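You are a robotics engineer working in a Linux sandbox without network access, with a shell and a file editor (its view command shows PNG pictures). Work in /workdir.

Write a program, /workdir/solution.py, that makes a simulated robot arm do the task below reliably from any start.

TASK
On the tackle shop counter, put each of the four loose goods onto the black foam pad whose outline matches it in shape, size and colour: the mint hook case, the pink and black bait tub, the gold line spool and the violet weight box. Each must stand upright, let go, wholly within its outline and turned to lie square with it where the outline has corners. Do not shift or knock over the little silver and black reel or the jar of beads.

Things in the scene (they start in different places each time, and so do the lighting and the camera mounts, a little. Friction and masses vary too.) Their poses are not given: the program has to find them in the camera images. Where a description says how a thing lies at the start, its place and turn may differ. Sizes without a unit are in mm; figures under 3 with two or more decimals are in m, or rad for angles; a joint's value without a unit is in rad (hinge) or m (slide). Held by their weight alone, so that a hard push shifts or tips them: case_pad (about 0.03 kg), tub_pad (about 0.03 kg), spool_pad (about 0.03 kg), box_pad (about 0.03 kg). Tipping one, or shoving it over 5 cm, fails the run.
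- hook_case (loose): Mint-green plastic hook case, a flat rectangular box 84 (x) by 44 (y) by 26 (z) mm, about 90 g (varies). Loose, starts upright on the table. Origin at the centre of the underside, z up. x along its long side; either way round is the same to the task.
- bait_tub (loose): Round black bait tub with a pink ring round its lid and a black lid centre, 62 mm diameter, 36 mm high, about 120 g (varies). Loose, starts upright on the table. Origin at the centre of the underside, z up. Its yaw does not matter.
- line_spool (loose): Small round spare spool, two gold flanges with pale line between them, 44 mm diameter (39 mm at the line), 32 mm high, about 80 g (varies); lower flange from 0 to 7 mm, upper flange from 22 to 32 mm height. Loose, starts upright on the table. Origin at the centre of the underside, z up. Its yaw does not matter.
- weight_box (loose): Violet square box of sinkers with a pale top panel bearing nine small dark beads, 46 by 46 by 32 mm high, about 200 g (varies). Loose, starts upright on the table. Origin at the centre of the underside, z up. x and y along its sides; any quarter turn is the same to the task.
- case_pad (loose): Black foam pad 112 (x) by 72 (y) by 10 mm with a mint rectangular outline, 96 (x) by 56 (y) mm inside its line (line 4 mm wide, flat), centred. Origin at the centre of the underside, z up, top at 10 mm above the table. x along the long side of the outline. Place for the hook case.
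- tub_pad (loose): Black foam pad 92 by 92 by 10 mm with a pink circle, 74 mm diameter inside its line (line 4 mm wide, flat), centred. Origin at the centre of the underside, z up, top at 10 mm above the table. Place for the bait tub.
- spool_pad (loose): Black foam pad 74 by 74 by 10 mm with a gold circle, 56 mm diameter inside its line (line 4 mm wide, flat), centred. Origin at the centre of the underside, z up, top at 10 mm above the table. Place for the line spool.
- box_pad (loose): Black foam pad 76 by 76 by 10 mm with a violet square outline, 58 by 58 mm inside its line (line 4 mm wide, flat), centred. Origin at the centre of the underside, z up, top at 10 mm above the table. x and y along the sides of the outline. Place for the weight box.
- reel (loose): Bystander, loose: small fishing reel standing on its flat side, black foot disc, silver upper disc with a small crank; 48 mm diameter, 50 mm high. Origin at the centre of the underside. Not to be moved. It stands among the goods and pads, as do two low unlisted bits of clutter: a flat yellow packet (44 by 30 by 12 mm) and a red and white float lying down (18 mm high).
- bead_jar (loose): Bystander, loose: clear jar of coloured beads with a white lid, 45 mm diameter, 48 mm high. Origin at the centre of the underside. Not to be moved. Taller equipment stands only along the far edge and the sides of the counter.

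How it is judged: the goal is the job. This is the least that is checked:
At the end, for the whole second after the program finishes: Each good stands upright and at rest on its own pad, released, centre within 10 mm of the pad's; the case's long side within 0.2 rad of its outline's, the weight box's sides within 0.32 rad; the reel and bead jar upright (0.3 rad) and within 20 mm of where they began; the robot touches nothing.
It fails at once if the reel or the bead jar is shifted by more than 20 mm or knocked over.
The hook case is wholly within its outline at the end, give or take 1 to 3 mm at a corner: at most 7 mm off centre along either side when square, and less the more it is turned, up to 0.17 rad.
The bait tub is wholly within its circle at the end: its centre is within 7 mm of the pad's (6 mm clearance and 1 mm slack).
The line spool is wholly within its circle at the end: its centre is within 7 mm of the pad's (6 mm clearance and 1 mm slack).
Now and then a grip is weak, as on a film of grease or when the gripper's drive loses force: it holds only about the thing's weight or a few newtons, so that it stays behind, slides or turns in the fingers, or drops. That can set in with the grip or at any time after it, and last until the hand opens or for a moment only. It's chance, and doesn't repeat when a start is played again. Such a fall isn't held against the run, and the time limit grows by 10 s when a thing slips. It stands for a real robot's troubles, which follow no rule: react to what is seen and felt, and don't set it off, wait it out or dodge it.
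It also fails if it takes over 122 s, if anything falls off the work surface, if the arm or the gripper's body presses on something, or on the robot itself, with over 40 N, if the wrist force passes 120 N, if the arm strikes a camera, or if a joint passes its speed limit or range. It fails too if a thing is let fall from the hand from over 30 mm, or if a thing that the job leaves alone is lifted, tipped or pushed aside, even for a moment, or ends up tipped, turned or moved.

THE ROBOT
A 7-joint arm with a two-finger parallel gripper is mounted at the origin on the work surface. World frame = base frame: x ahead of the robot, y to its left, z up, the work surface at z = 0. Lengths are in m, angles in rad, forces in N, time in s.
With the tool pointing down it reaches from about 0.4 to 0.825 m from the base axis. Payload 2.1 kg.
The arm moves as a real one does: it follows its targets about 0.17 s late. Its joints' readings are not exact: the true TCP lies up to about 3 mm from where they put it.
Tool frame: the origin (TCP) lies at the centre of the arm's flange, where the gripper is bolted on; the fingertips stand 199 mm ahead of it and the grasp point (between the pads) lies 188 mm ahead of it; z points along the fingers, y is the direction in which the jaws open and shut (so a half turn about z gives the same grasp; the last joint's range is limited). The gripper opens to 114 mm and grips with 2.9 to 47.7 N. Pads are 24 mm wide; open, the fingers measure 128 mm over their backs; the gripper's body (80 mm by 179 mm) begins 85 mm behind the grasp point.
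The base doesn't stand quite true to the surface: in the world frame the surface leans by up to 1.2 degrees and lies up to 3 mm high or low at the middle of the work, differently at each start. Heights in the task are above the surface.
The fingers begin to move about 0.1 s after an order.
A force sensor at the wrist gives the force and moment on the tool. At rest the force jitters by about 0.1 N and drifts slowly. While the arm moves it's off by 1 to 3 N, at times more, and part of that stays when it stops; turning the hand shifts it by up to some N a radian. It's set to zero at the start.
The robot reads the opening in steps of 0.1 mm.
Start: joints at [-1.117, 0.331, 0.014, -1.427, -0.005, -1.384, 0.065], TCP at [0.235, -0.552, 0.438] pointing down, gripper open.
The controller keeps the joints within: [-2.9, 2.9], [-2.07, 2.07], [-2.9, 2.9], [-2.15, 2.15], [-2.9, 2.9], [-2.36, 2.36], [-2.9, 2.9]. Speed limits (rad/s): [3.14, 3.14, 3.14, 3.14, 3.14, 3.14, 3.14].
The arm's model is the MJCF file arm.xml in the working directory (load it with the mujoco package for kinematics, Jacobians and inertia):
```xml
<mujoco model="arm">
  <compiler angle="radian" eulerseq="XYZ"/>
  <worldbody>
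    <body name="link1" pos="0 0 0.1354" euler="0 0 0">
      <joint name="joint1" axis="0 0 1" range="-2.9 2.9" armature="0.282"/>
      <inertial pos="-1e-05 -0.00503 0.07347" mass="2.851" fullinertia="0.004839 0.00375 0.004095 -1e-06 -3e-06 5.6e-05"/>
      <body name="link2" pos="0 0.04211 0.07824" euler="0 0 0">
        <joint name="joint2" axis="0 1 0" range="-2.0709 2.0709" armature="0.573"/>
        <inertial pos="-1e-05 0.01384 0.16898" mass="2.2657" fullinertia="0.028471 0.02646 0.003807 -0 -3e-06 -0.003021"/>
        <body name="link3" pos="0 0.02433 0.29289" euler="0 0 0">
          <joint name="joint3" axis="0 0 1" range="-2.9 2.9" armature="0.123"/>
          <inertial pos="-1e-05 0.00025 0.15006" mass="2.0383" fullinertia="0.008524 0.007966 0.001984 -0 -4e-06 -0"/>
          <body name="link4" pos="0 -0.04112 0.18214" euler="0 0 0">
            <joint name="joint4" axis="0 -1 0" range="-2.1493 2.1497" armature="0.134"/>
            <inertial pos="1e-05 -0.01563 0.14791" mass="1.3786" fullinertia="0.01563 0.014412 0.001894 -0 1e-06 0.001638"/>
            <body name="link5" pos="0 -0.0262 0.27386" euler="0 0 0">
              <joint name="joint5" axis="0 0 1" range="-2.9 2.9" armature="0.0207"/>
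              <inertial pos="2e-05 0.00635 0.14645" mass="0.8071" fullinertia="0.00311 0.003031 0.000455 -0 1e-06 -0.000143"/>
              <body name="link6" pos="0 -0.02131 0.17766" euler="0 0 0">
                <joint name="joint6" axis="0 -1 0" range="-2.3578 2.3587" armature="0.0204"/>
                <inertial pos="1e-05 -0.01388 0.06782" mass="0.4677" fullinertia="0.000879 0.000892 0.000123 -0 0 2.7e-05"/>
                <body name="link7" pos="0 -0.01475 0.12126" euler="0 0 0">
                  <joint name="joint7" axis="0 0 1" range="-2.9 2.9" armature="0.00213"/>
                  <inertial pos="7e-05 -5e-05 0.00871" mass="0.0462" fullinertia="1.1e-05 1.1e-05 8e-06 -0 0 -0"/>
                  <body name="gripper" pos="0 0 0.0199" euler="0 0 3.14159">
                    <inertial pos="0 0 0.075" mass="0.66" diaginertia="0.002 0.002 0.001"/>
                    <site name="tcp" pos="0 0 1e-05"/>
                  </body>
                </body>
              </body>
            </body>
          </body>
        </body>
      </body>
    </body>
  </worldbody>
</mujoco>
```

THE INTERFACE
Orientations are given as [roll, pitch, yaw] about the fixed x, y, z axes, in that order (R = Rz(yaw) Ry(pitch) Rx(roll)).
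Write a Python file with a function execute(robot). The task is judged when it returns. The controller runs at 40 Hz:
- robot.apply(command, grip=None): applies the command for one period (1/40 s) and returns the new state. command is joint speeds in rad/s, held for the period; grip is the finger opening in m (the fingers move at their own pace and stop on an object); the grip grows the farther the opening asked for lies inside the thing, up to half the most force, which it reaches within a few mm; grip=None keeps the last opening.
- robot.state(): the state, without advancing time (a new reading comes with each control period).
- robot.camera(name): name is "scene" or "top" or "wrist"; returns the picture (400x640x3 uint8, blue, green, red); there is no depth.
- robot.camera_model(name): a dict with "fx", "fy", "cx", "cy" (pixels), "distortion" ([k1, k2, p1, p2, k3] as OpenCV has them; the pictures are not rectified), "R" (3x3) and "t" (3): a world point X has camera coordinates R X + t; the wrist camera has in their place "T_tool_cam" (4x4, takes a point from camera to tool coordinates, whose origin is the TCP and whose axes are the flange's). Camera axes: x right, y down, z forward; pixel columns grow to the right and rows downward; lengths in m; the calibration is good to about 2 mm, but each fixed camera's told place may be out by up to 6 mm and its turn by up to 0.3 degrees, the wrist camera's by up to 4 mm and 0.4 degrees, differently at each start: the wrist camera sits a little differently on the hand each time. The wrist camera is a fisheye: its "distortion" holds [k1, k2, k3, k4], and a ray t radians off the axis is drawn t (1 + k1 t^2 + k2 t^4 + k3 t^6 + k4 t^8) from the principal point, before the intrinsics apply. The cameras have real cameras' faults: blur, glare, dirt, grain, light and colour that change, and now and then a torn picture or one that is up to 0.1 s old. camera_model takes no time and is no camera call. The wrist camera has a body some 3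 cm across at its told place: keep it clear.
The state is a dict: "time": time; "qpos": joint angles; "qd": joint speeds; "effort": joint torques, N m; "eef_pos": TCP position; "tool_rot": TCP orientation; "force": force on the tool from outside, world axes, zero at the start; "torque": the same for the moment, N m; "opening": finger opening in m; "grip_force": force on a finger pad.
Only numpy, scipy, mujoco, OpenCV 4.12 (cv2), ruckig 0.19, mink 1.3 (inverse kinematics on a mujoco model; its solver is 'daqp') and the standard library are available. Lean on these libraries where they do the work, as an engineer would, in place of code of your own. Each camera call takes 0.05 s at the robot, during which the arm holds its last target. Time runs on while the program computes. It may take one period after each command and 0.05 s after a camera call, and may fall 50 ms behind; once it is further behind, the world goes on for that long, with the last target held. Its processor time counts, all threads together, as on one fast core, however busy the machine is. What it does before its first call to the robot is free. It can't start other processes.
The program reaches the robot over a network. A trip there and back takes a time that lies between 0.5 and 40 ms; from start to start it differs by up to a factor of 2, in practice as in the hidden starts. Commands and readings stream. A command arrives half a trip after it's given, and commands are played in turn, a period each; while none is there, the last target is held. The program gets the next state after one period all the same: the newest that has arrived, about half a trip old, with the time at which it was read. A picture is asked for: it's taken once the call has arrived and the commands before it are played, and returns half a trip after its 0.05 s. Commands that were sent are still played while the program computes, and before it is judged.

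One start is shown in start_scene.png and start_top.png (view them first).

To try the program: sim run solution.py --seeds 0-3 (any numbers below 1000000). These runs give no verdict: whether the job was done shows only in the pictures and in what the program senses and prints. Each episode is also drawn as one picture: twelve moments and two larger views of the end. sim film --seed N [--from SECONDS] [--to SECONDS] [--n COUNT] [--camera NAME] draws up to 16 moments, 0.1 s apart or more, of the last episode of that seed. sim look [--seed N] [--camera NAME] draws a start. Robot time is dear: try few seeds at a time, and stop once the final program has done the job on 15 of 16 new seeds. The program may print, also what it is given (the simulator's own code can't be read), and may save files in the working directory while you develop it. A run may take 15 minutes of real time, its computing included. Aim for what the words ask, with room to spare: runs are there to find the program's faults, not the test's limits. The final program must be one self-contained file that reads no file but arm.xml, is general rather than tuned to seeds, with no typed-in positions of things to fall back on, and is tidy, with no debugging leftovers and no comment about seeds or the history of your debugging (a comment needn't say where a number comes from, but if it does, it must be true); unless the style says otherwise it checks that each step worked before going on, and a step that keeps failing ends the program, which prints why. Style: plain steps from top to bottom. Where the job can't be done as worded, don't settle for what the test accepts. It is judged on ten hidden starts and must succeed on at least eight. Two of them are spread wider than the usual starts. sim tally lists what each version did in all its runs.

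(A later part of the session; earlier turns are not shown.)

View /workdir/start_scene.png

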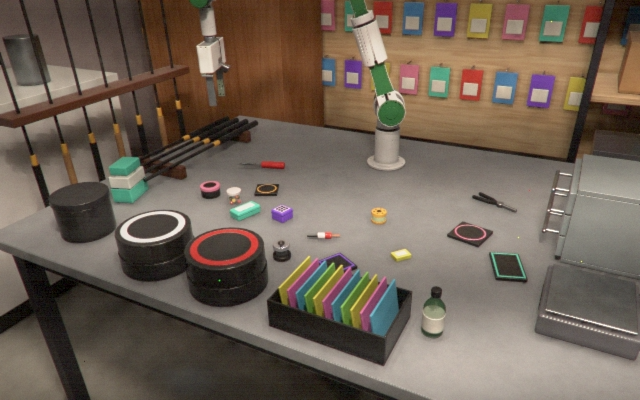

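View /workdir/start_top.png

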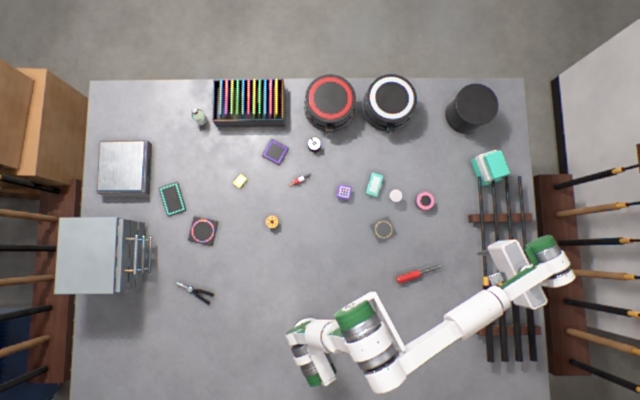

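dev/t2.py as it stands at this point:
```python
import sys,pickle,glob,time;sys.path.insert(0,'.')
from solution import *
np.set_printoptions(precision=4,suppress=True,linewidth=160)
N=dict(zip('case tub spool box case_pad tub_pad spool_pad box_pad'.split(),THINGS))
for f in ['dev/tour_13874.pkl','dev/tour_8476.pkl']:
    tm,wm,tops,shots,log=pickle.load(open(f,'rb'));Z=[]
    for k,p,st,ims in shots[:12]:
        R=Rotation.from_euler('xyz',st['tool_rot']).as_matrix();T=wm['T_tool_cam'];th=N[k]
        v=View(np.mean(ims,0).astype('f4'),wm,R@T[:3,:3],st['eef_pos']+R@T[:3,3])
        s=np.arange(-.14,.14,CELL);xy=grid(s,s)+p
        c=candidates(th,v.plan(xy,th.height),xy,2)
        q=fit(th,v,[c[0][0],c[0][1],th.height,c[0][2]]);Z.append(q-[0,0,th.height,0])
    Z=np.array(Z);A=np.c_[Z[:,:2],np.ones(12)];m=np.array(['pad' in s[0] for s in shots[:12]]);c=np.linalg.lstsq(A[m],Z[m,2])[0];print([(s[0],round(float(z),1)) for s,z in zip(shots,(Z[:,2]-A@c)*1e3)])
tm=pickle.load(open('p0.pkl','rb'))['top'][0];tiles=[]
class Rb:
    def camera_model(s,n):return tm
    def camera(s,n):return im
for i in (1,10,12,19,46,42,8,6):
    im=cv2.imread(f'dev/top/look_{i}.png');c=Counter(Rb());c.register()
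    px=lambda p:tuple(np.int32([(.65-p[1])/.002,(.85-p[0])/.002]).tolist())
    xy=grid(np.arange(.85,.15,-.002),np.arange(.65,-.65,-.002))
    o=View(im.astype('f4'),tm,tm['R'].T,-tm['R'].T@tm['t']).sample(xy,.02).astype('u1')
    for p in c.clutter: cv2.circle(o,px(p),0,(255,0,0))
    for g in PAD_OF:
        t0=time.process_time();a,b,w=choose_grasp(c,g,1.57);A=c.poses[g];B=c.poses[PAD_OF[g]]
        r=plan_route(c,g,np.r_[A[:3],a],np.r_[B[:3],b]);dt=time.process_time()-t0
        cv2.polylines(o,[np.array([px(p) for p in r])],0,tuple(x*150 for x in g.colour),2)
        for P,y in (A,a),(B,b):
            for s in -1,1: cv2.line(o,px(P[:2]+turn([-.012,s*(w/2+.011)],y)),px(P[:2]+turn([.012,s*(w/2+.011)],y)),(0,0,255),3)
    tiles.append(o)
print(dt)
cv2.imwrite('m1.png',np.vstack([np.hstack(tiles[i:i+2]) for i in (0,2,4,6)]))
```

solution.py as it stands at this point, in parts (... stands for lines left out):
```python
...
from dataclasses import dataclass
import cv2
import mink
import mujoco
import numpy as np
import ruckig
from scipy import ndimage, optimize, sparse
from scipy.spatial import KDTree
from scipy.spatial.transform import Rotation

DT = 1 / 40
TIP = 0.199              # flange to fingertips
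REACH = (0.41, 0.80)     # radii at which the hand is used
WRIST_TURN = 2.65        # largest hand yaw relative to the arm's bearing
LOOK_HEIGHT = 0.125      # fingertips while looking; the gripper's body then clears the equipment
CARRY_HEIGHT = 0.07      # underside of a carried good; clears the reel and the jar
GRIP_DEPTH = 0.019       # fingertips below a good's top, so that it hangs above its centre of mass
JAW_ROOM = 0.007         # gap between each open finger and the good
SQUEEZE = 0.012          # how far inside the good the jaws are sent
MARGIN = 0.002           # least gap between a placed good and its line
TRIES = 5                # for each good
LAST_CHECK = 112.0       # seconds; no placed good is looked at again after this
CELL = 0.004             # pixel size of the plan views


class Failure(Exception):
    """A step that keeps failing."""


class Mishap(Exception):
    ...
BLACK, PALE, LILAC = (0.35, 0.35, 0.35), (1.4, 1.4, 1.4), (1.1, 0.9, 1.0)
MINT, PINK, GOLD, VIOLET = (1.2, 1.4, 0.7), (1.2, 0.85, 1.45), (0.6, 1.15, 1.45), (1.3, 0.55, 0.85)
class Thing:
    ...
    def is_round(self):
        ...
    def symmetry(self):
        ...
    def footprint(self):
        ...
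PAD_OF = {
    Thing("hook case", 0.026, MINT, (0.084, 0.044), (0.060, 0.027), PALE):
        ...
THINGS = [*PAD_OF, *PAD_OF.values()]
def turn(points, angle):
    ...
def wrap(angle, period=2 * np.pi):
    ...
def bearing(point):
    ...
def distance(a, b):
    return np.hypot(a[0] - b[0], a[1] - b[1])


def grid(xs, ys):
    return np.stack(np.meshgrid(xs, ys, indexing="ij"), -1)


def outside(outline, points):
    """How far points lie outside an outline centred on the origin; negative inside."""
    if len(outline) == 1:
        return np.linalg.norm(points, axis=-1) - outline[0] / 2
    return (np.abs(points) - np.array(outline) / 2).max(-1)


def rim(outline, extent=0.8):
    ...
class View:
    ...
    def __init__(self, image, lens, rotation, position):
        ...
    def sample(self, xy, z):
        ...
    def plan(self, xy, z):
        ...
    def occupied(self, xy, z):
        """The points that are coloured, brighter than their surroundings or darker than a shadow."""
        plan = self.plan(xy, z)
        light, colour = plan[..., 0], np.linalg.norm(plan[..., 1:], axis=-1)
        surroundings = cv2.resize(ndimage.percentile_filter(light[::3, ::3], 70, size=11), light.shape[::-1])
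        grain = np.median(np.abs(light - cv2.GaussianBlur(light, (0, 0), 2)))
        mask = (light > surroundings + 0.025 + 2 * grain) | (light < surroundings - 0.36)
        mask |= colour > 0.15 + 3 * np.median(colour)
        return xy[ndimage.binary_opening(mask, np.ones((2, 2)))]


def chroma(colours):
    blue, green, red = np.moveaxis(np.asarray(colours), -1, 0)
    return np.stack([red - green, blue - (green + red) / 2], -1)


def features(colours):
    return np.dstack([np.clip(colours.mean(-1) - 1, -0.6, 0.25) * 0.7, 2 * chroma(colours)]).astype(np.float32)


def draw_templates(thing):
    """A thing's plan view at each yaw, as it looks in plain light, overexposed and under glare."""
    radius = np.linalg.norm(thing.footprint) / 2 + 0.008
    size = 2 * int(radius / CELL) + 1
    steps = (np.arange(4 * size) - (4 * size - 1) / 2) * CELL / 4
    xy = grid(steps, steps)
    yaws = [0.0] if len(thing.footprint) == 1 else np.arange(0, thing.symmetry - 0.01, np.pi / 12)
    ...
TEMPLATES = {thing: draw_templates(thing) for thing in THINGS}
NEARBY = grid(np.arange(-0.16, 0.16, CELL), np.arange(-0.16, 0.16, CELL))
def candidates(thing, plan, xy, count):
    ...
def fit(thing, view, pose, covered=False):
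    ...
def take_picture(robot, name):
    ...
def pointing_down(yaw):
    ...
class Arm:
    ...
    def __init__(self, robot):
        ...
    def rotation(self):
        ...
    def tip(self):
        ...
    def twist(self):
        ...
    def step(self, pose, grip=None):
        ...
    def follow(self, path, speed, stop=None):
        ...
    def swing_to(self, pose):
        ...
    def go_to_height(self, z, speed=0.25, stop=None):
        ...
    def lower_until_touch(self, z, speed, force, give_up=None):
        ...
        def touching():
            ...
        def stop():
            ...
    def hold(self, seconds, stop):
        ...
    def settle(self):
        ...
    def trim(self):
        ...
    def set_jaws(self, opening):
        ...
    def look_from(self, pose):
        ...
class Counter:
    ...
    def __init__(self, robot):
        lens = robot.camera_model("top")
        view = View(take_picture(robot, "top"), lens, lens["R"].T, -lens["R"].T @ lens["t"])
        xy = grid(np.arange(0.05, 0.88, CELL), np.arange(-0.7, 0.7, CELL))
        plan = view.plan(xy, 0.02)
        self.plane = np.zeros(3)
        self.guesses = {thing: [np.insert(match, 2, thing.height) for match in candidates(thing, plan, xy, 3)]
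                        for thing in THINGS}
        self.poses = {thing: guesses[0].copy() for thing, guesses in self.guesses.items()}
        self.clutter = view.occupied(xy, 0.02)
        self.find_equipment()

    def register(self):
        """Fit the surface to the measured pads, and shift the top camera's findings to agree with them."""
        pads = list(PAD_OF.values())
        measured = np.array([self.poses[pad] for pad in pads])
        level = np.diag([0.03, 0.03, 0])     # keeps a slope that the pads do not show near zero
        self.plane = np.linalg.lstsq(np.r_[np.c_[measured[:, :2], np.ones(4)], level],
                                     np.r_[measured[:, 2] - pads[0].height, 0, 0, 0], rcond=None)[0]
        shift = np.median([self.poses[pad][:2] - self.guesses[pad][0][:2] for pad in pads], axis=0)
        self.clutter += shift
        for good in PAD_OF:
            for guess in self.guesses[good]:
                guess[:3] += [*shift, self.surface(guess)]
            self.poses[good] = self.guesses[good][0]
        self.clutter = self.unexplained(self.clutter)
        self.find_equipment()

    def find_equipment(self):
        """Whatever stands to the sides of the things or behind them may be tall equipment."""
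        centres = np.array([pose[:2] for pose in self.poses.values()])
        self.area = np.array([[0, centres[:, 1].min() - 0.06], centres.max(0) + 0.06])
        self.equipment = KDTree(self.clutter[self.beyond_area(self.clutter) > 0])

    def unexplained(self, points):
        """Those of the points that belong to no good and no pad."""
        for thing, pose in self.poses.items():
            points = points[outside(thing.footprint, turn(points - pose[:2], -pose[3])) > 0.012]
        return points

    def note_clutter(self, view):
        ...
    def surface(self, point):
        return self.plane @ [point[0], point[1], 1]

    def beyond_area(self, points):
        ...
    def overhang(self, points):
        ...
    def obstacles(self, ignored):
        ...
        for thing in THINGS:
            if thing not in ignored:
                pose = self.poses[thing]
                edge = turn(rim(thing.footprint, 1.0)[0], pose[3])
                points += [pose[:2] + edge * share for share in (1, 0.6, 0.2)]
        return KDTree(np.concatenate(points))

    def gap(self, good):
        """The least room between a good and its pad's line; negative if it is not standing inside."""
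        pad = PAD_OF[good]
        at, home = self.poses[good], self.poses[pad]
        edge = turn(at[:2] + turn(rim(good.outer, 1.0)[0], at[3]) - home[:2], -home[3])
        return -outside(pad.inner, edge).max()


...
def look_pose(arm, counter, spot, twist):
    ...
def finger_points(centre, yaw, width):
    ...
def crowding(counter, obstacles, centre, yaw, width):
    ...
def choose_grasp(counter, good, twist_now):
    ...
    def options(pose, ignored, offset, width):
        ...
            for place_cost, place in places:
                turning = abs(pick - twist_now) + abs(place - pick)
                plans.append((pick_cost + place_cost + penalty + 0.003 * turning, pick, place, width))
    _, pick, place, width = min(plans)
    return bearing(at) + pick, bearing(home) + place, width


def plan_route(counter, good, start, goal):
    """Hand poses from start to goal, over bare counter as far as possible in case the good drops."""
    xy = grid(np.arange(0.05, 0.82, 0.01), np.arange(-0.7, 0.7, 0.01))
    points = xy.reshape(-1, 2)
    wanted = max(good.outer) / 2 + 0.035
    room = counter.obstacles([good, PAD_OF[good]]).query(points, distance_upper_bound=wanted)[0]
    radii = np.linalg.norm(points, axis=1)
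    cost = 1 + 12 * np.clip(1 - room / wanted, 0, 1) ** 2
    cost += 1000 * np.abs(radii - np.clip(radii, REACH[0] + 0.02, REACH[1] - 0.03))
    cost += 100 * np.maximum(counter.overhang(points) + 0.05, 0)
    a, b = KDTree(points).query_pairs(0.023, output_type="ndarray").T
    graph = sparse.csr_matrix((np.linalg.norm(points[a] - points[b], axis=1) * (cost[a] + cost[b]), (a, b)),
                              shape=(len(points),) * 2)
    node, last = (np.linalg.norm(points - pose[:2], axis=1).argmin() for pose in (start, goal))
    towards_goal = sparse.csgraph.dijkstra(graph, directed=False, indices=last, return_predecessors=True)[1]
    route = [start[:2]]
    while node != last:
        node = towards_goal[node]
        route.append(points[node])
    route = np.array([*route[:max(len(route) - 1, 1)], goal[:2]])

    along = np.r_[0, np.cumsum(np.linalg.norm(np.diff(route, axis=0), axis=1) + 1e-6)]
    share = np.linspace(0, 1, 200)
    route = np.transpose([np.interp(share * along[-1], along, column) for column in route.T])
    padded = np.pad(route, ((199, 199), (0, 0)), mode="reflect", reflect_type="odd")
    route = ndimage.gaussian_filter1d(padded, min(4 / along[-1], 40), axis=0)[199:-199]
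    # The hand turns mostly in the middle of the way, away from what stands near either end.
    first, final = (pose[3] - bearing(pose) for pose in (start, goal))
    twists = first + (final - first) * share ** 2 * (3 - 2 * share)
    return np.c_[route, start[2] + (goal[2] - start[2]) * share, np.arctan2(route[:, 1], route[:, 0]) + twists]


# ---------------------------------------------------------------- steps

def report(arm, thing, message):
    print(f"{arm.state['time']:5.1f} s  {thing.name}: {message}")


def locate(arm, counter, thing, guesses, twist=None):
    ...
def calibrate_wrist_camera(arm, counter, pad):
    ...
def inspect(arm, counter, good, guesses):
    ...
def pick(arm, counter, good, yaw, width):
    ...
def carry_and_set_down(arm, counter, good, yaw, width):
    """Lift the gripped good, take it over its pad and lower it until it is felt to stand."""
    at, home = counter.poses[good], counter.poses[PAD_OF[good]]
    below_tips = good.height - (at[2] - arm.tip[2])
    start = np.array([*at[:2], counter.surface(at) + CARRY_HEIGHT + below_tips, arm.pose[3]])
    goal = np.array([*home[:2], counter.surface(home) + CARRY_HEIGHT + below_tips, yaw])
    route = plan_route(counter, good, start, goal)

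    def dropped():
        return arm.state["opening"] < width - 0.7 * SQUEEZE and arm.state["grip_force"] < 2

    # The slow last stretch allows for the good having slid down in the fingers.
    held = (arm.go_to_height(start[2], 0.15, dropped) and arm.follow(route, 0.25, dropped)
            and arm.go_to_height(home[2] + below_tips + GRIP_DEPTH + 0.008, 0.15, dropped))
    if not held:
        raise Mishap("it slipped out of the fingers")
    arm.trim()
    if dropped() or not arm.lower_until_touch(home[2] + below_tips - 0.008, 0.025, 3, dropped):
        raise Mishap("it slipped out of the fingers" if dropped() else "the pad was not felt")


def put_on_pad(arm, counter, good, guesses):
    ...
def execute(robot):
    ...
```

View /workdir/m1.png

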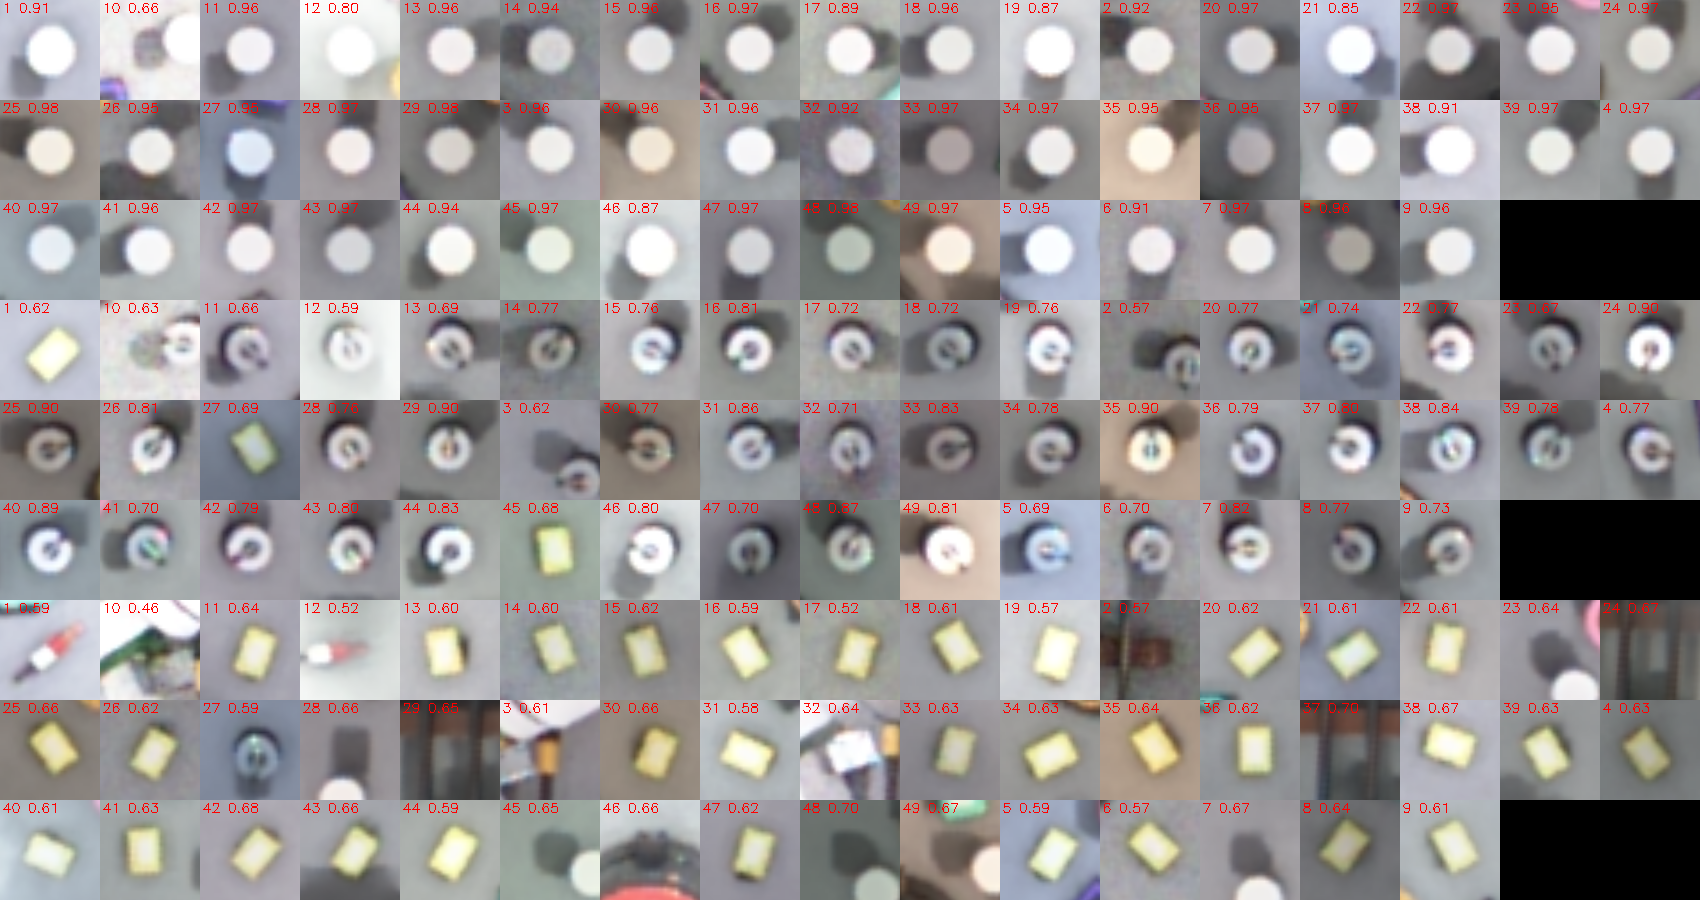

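```bash
cd /workdir; python - <<'E'
s=open('solution.py').read()
def rep(a,b):
    global s
    assert s.count(a)==1,a
    s=s.replace(a,b)
rep('''CARRY_HEIGHT = 0.07      # underside of a carried good; clears the reel and the jar
''','''CARRY_LOW = 0.031        # underside of a carried good; too low for it to tumble if it drops
CARRY_HIGH = 0.065       # the same where it has to pass over the reel, the jar or another good
''')
rep('''        return xy[ndimage.binary_opening(mask, np.ones((2, 2)))]
''','''        return xy[ndimage.binary_opening(mask, np.ones((2, 2)))]

    def grey_discs(self, xy):
        """The centres of all that may be the reel or the jar: grey, and ringed by edges facing outwards."""
        cell = xy[1, 0, 0] - xy[0, 0, 0]
        colours = self.sample(xy, 0.045) + 5
        along_x, along_y = np.gradient(np.log(cv2.GaussianBlur(colours.mean(-1), (0, 0), 0.0024 / cell)))
        slope = along_x + 1j * along_y
        # Squaring makes an edge count the same whichever of its sides is the brighter.
        edges = slope ** 2 / (np.abs(slope) ** 2 + (2 * np.median(np.abs(slope))) ** 2 + 1e-12)
        steps = np.arange(-15, 16) * cell
        offsets = grid(steps, steps) @ [1, 1j]
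        ring = np.exp(-((np.abs(offsets) - 0.021) / 0.003) ** 2)
        ring = ring / ring.sum() * np.exp(2j * np.angle(offsets))
        score = cv2.filter2D(edges.real, -1, ring.real) + cv2.filter2D(edges.imag, -1, ring.imag)
        tint = np.linalg.norm(chroma(colours / np.median(colours[::4, ::4], axis=(0, 1))), axis=-1)
        grey = cv2.blur(tint, (13, 13)) < 0.17
        return xy[(score > 0.4) & (score == ndimage.maximum_filter(score, 11)) & grey]
''')
rep('''        self.clutter = view.occupied(xy, 0.02)
''','''        self.clutter = view.occupied(xy, 0.02)
        self.bystanders = view.grey_discs(cv2.resize(xy, None, fx=2, fy=2)[1:, 1:])
''')
rep("xy = grid(np.arange(0.05, 0.88, CELL), np.arange(-0.7, 0.7, CELL))","xy = counter_grid(CELL)")
rep("cv2.resize(xy, None, fx=2, fy=2)[1:, 1:]","counter_grid(CELL / 2)")
rep("    xy = grid(np.arange(0.05, 0.82, 0.01), np.arange(-0.7, 0.7, 0.01))\n    points = xy.reshape(-1, 2)\n","    points = counter_grid(0.01).reshape(-1, 2)\n")
rep('''def outside(''','''def counter_grid(cell):
    return grid(np.arange(0.05, 0.88, cell), np.arange(-0.7, 0.7, cell))


def outside(''')
rep('''        self.clutter = self.unexplained(self.clutter)
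''','''        self.bystanders = self.unexplained(self.bystanders + shift)
        feet = self.bystanders[:, None] + rim((2 * BYSTANDER_RADIUS,))[0][::4]
        self.clutter = np.r_[self.unexplained(self.clutter), feet.reshape(-1, 2)]
''')
rep("TRIES = 5 ","BYSTANDER_RADIUS = 0.024\nTRIES = 5 ")
rep('''    def gap(self''','''    def room_from_tall(self, points, ignored):
        """The distance from points to the nearest thing that a good carried low would hit."""
        discs = [(centre, BYSTANDER_RADIUS) for centre in self.bystanders]
        discs += [(self.poses[good][:2], np.linalg.norm(good.outer) / 2) for good in PAD_OF if good != ignored]
        return np.min([np.linalg.norm(points - centre, axis=1) - radius for centre, radius in discs], axis=0)

    def gap(self''')
a=s.index("def plan_route");b=s.index("# ---------------------------------------------------------------- steps")
s=s[:a]+'''def plan_route(counter, good, radius):
    """Evenly spaced points from a good to its pad, over bare counter as far as possible in case it drops."""
    start, goal = counter.poses[good][:2], counter.poses[PAD_OF[good]][:2]
    points = counter_grid(0.01).reshape(-1, 2)
    wanted = radius + 0.03
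    room = counter.obstacles([good, PAD_OF[good]]).query(points, distance_upper_bound=wanted)[0]
    radii = np.linalg.norm(points, axis=1)
    cost = 1 + 12 * np.clip(1 - room / wanted, 0, 1) ** 2
    cost += 12 * np.clip(1 - counter.room_from_tall(points, good) / wanted, 0, 1)
    cost += 1000 * np.abs(radii - np.clip(radii, REACH[0] + 0.02, REACH[1] - 0.03))
    cost += 100 * np.maximum(counter.overhang(points) + 0.05, 0)
    a, b = KDTree(points).query_pairs(0.023, output_type="ndarray").T
    graph = sparse.csr_matrix((np.linalg.norm(points[a] - points[b], axis=1) * (cost[a] + cost[b]), (a, b)),
                              shape=(len(points),) * 2)
    node, last = (np.linalg.norm(points - end, axis=1).argmin() for end in (start, goal))
    towards_goal = sparse.csgraph.dijkstra(graph, directed=False, indices=last, return_predecessors=True)[1]
    route = [start]
    while node != last and (node := towards_goal[node]) != last:
        route.append(points[node])
    route = np.array([*route, goal])

    along = np.r_[0, np.cumsum(np.linalg.norm(np.diff(route, axis=0), axis=1) + 1e-6)]
    even = np.linspace(0, along[-1], max(round(along[-1] / ROUTE_STEP), 10))
    route = np.transpose([np.interp(even, along, column) for column in route.T])
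    padded = np.pad(route, ((40, 40), (0, 0)), mode="reflect", reflect_type="odd")
    return ndimage.gaussian_filter1d(padded, 9, axis=0)[40:-40]


def plan_carry(counter, good, width, below_tips, pick_yaw, place_yaw):
    """Hand poses along the route: low, but rising wherever the good or a finger would come near a tall thing."""
    radius = max(np.linalg.norm(good.outer) / 2, width / 2 + 0.014)
    route = plan_route(counter, good, radius)
    near_tall = counter.room_from_tall(route, good) < radius + 0.012
    ramp = round(0.05 / ROUTE_STEP) | 1
    raised = ndimage.uniform_filter1d(ndimage.maximum_filter1d(near_tall * 1.0, ramp), ramp, mode="nearest")
    heights = counter.surface(route.T) + below_tips + CARRY_LOW + (CARRY_HIGH - CARRY_LOW) * raised
    # The hand turns mostly in the middle of the way, away from what stands near either end.
    share = np.linspace(0, 1, len(route))
    first, final = pick_yaw - bearing(route[0]), place_yaw - bearing(route[-1])
    twists = first + (final - first) * share ** 2 * (3 - 2 * share)
    return np.c_[route, heights, bearing(route.T) + twists]


'''+s[b:]
rep("return self.plane @ [point[0], point[1], 1]","return self.plane[0] * point[0] + self.plane[1] * point[1] + self.plane[2]")
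rep("CELL = 0.004 ","ROUTE_STEP = 0.002       # spacing of the points of a route\nCELL = 0.004 ")
a=s.index("    start = np.array([*at[:2], counter.surface(at) + CARRY_H");b=s.index("    def dropped")
s=s[:a]+"    path = plan_carry(counter, good, width, below_tips, arm.pose[3], yaw)\n\n"+s[b:]
rep('''    held = (arm.go_to_height(start[2], 0.15, dropped) and arm.follow(route, 0.25, dropped)
            and arm.go_to_height(home[2] + below_tips + GRIP_DEPTH + 0.008, 0.15, dropped))
''','''    held = (arm.go_to_height(path[0, 2], 0.15, dropped) and arm.follow(path, 0.2, dropped)
            and arm.go_to_height(home[2] + below_tips + GRIP_DEPTH + 0.002, 0.15, dropped))
''')
open('solution.py','w').write(s)
E
cat > dev/t5.py <<'E'
import sys,pickle,glob,time;sys.path.insert(0,'.')
from solution import *
tm=pickle.load(open('p0.pkl','rb'))['top'][0];tiles=[];H=[]
class Rb:
    def camera_model(s,n):return tm
    def camera(s,n):return im
for i in range(1,50):
    im=cv2.imread(f'dev/top/look_{i}.png');c=Counter(Rb());c.register();S=.0035
    px=lambda p:tuple(np.int32([(.6-p[1])/S,(.82-p[0])/S]).tolist())
    xy=grid(np.arange(.82,.25,-S),np.arange(.6,-.6,-S))
    o=View(im.astype('f4'),tm,tm['R'].T,-tm['R'].T@tm['t']).sample(xy,.04).astype('u1')
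    for p in c.bystanders: cv2.circle(o,px(p),9,(255,0,0))
    for g in PAD_OF:
        a,b,w=choose_grasp(c,g,1.57);r=plan_carry(c,g,w,0,a,b);hi=r[:,2]>.04
        H.append((hi.mean(),hi[-40:-15].any(),len(r)*.002))
        for p,h in zip(r,hi): cv2.circle(o,px(p),0,(0,0,255) if h else (0,160,0))
    tiles.append(o)
print(np.mean(H,0),np.max(H,0));tiles.append(o*0)
cv2.imwrite('m1.png',np.vstack([np.hstack(tiles[i:i+5]) for i in range(0,50,5)]))
E
python dev/t5.py
```

View /workdir/m1.png

```text
[0.11007208 0.07142857 0.46132653] [0.7826087 1.        1.392    ]
```

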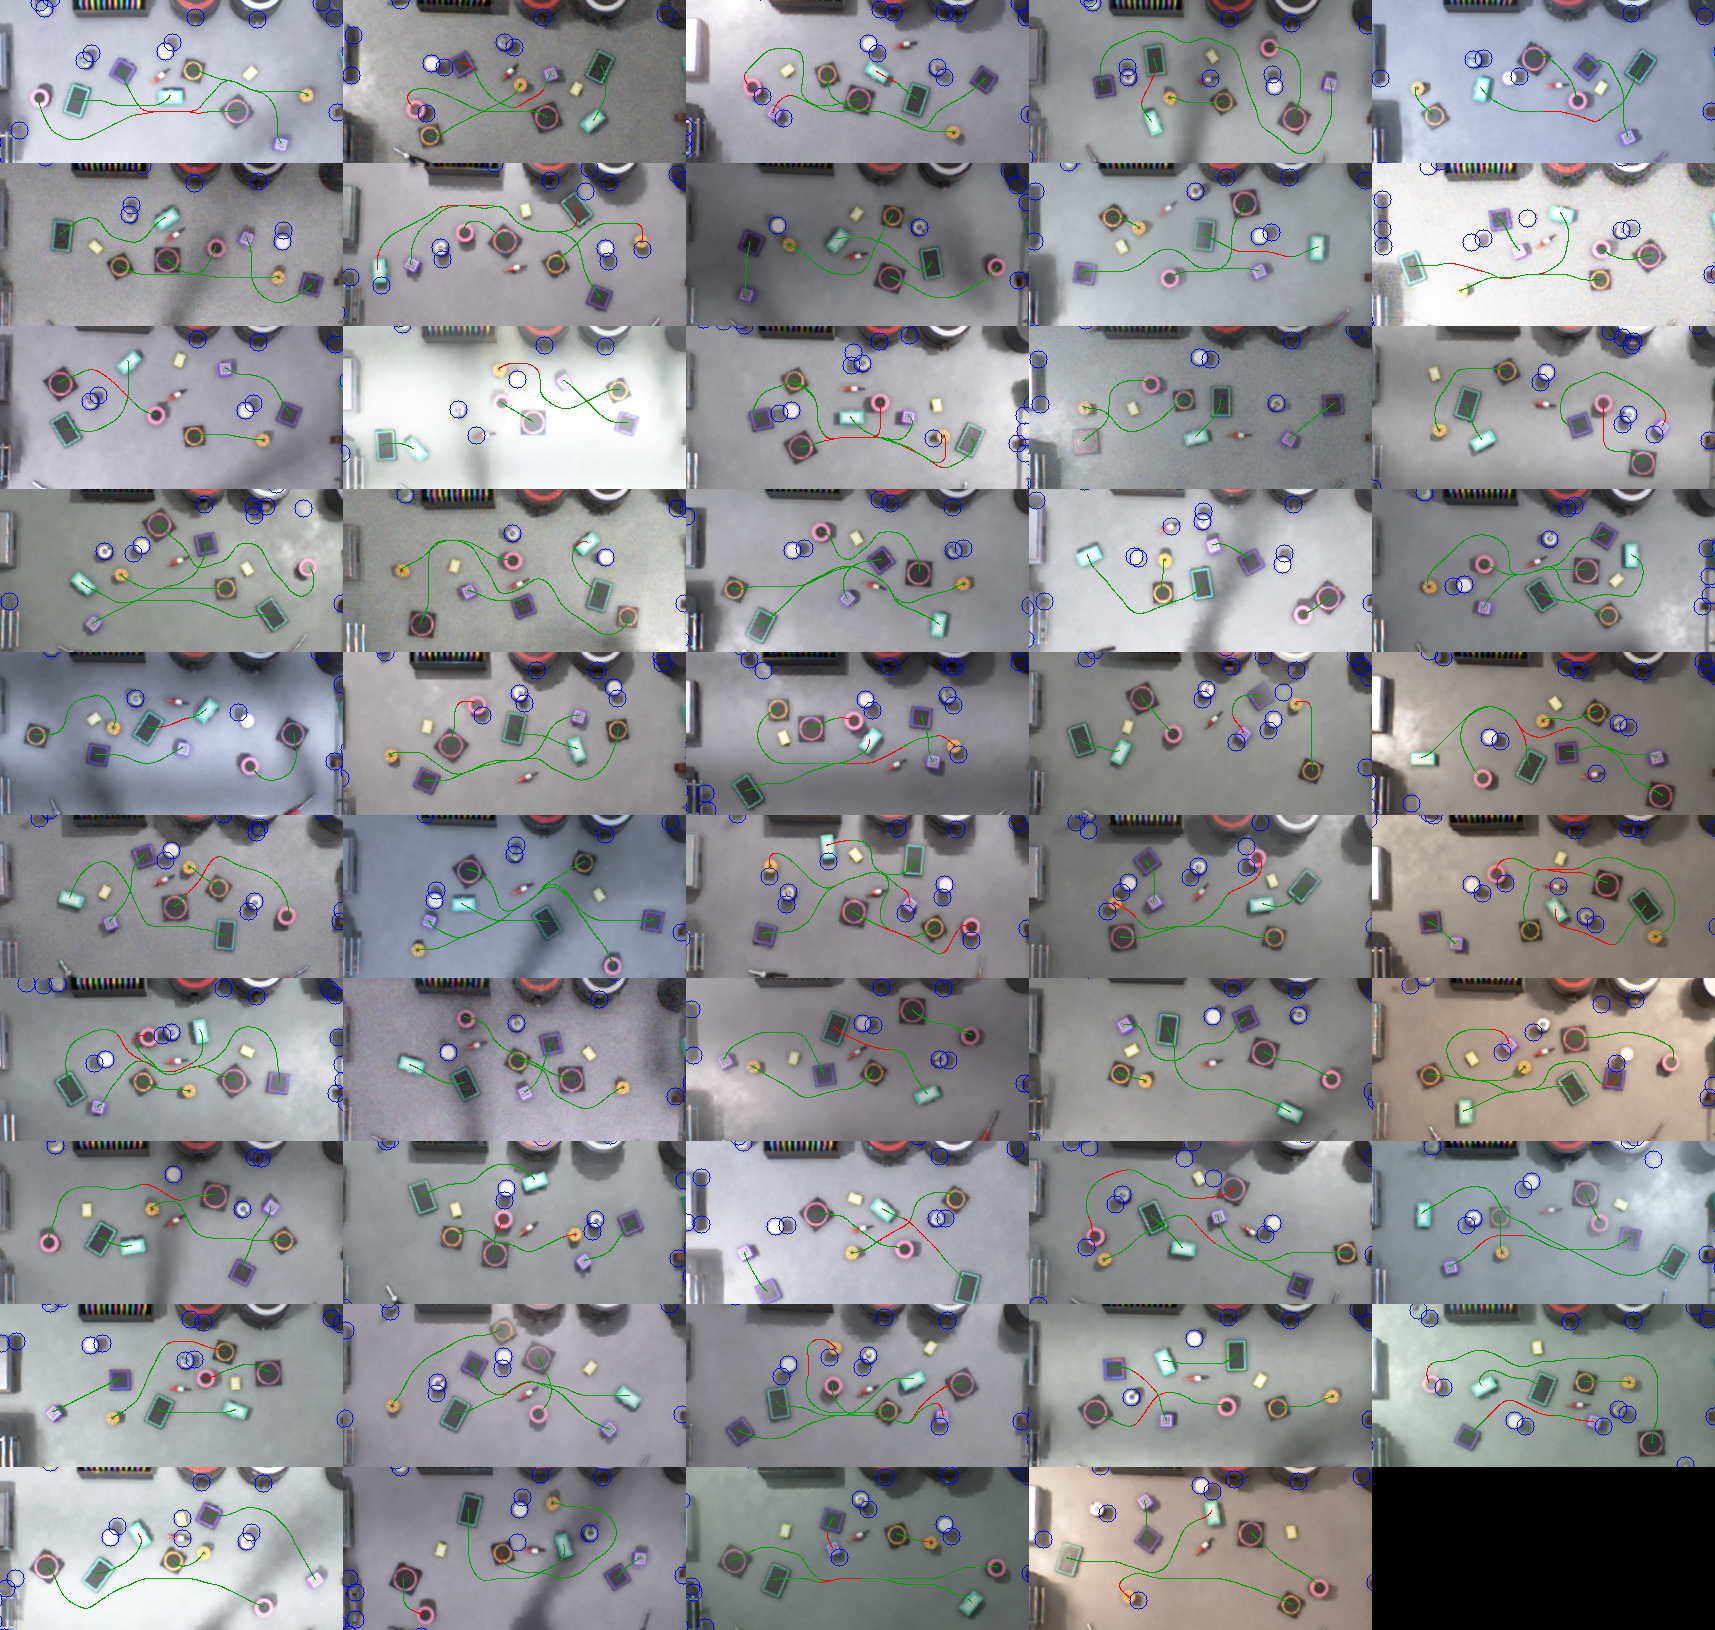

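```bash
cd /workdir; python - <<'E'
s=open('solution.py').read()
def rep(a,b):
    global s
    assert s.count(a)==1,a
    s=s.replace(a,b)
a=s.index("        tint = np");b=s.index("\n\ndef chroma")
s=s[:a]+"        return xy[(score > 0.4) & (score == ndimage.maximum_filter(score, 11))]\n"+s[b:]
s=s.replace("grey_discs","discs")
rep("the reel or the jar: grey, and ringed by edges facing outwards.","the reel or the jar: spots ringed by edges that face outwards.")
rep('''        colours = self.sample(xy, 0.045) + 5
        along_x, along_y = np.gradient(np.log(cv2.GaussianBlur(colours.mean(-1), (0, 0), 0.0024 / cell)))
''','''        light = cv2.GaussianBlur(self.sample(xy, 0.045).mean(-1), (0, 0), 0.0024 / cell)
        along_x, along_y = np.gradient(np.log(light + 5))
''')
rep("def unexplained(self, points):","def unexplained(self, points, margin=0.012):")
rep("-pose[3])) > 0.012]","-pose[3])) > margin]")
rep("self.unexplained(self.bystanders + shift)","self.unexplained(self.bystanders + shift, BYSTANDER_RADIUS)")
rep('''        return np.min([np.linalg.norm(points - centre, axis=1) - radius for centre, radius in discs], axis=0)
''','''        rooms = [np.linalg.norm(points - centre, axis=1) - radius for centre, radius in discs]
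        return np.min([*rooms, self.equipment.query(points)[0]], axis=0)
''')
rep("< radius + 0.012","< radius + 0.016")
rep("CARRY_LOW = 0.031 ","CARRY_LOW = 0.032 ")
open('solution.py','w').write(s)
E
python dev/t5.py;cat solution.py dev/wrap.py dev/inject.py > dbg.py; sim run dbg.py --seeds 11,2
```

View /workdir/m1.png

```text
[0.14686595 0.10204082 0.46119388] [0.82575758 1.         1.4       ]
seed 11: ran (102.96 s, 0.92 s of it while the program computed)
  peaks (forces smoothed over 0.04 s; joint_speed as a share of its limit): {'wrist_N': 7.9, 'joint_speed': 0.65}
  printed:
       carry hook case 18.5-19.0 [0.391 0.382 0.021 0.738] end dz 14.2 open 75.4 F 0.0..23.8
     19.0 s  hook case: it slipped out of the fingers
       carry hook case 24.8-25.3 [0.387 0.377 0.021 0.745] end dz 14.3 open 75.2 F 0.0..23.8
     25.3 s  hook case: it slipped out of the fingers
       carry hook case 30.9-33.9 [0.383 0.373 0.021 0.759] end dz 0.3 open 83.9 F 23.8..23.9
     36.8 s  hook case: 5.5 mm inside its line
       carry bait tub 42.2-43.6 [ 0.555  0.068  0.033 -0.   ] end dz 22.3 open 54.4 F 0.0..23.8
     43.6 s  bait tub: it slipped out of the fingers
       carry bait tub 50.6-53.5 [ 0.525  0.011  0.034 -0.   ] end dz -1.6 open 62.7 F 23.3..23.3
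     55.5 s  bait tub: 3.1 mm inside its line
       carry line spool 61.4-62.2 [ 0.674  0.078  0.03  -0.   ] end dz 46.2 open 35.3 F 0.0..23.8
     62.2 s  line spool: it slipped out of the fingers
       carry line spool 68.0-74.1 [ 0.674  0.078  0.03  -0.   ] end dz -1.3 open 43.2 F 23.8..23.9
     76.6 s  line spool: 5.3 mm inside its line
       carry weight box 81.3-84.1 [ 0.633 -0.155  0.031  0.669] end dz 20.2 open 34.1 F 0.0..23.8
     84.1 s  weight box: it slipped out of the fingers
     87.0 s  weight box: -6.5 mm inside its line
       carry weight box 91.0-93.2 [ 0.487 -0.377  0.042  1.104] end dz -1.5 open 46.0 F 23.8..23.8
     96.1 s  weight box: 3.9 mm inside its line
     97.4 s  line spool: 5.3 mm inside its line
     99.0 s  bait tub: 3.2 mm inside its line
    101.4 s  hook case: 5.0 mm inside its line
    all four goods are on their pads
    dev/run_6961.pkl
seed 2: ran (48.63 s, 0.87 s of it while the program computed)
  peaks (forces smoothed over 0.04 s; joint_speed as a share of its limit): {'wrist_N': 11.99, 'joint_speed': 0.65}
  printed:
       carry bait tub 15.9-18.6 [0.425 0.35  0.041 0.   ] end dz 25.1 open 54.4 F 0.0..23.9
     18.6 s  bait tub: it slipped out of the fingers
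       carry bait tub 25.5-28.9 [ 0.446  0.098  0.038 -0.   ] end dz 0.2 open 61.6 F 23.8..23.9
     31.2 s  bait tub: 3.1 mm inside its line
       carry hook case 37.1-38.8 [ 0.4   -0.284  0.022  2.3  ] end dz 22.6 open 35.3 F 0.0..23.8
     38.8 s  hook case: it slipped out of the fingers
    stopped: the hook case is not to be seen standing upright
    dev/run_23758.pkl
seed 2 drawn, picture: /workdir/pics/film_13_2.png
seed 11 drawn, picture: /workdir/pics/film_13_11.png
2 run
```

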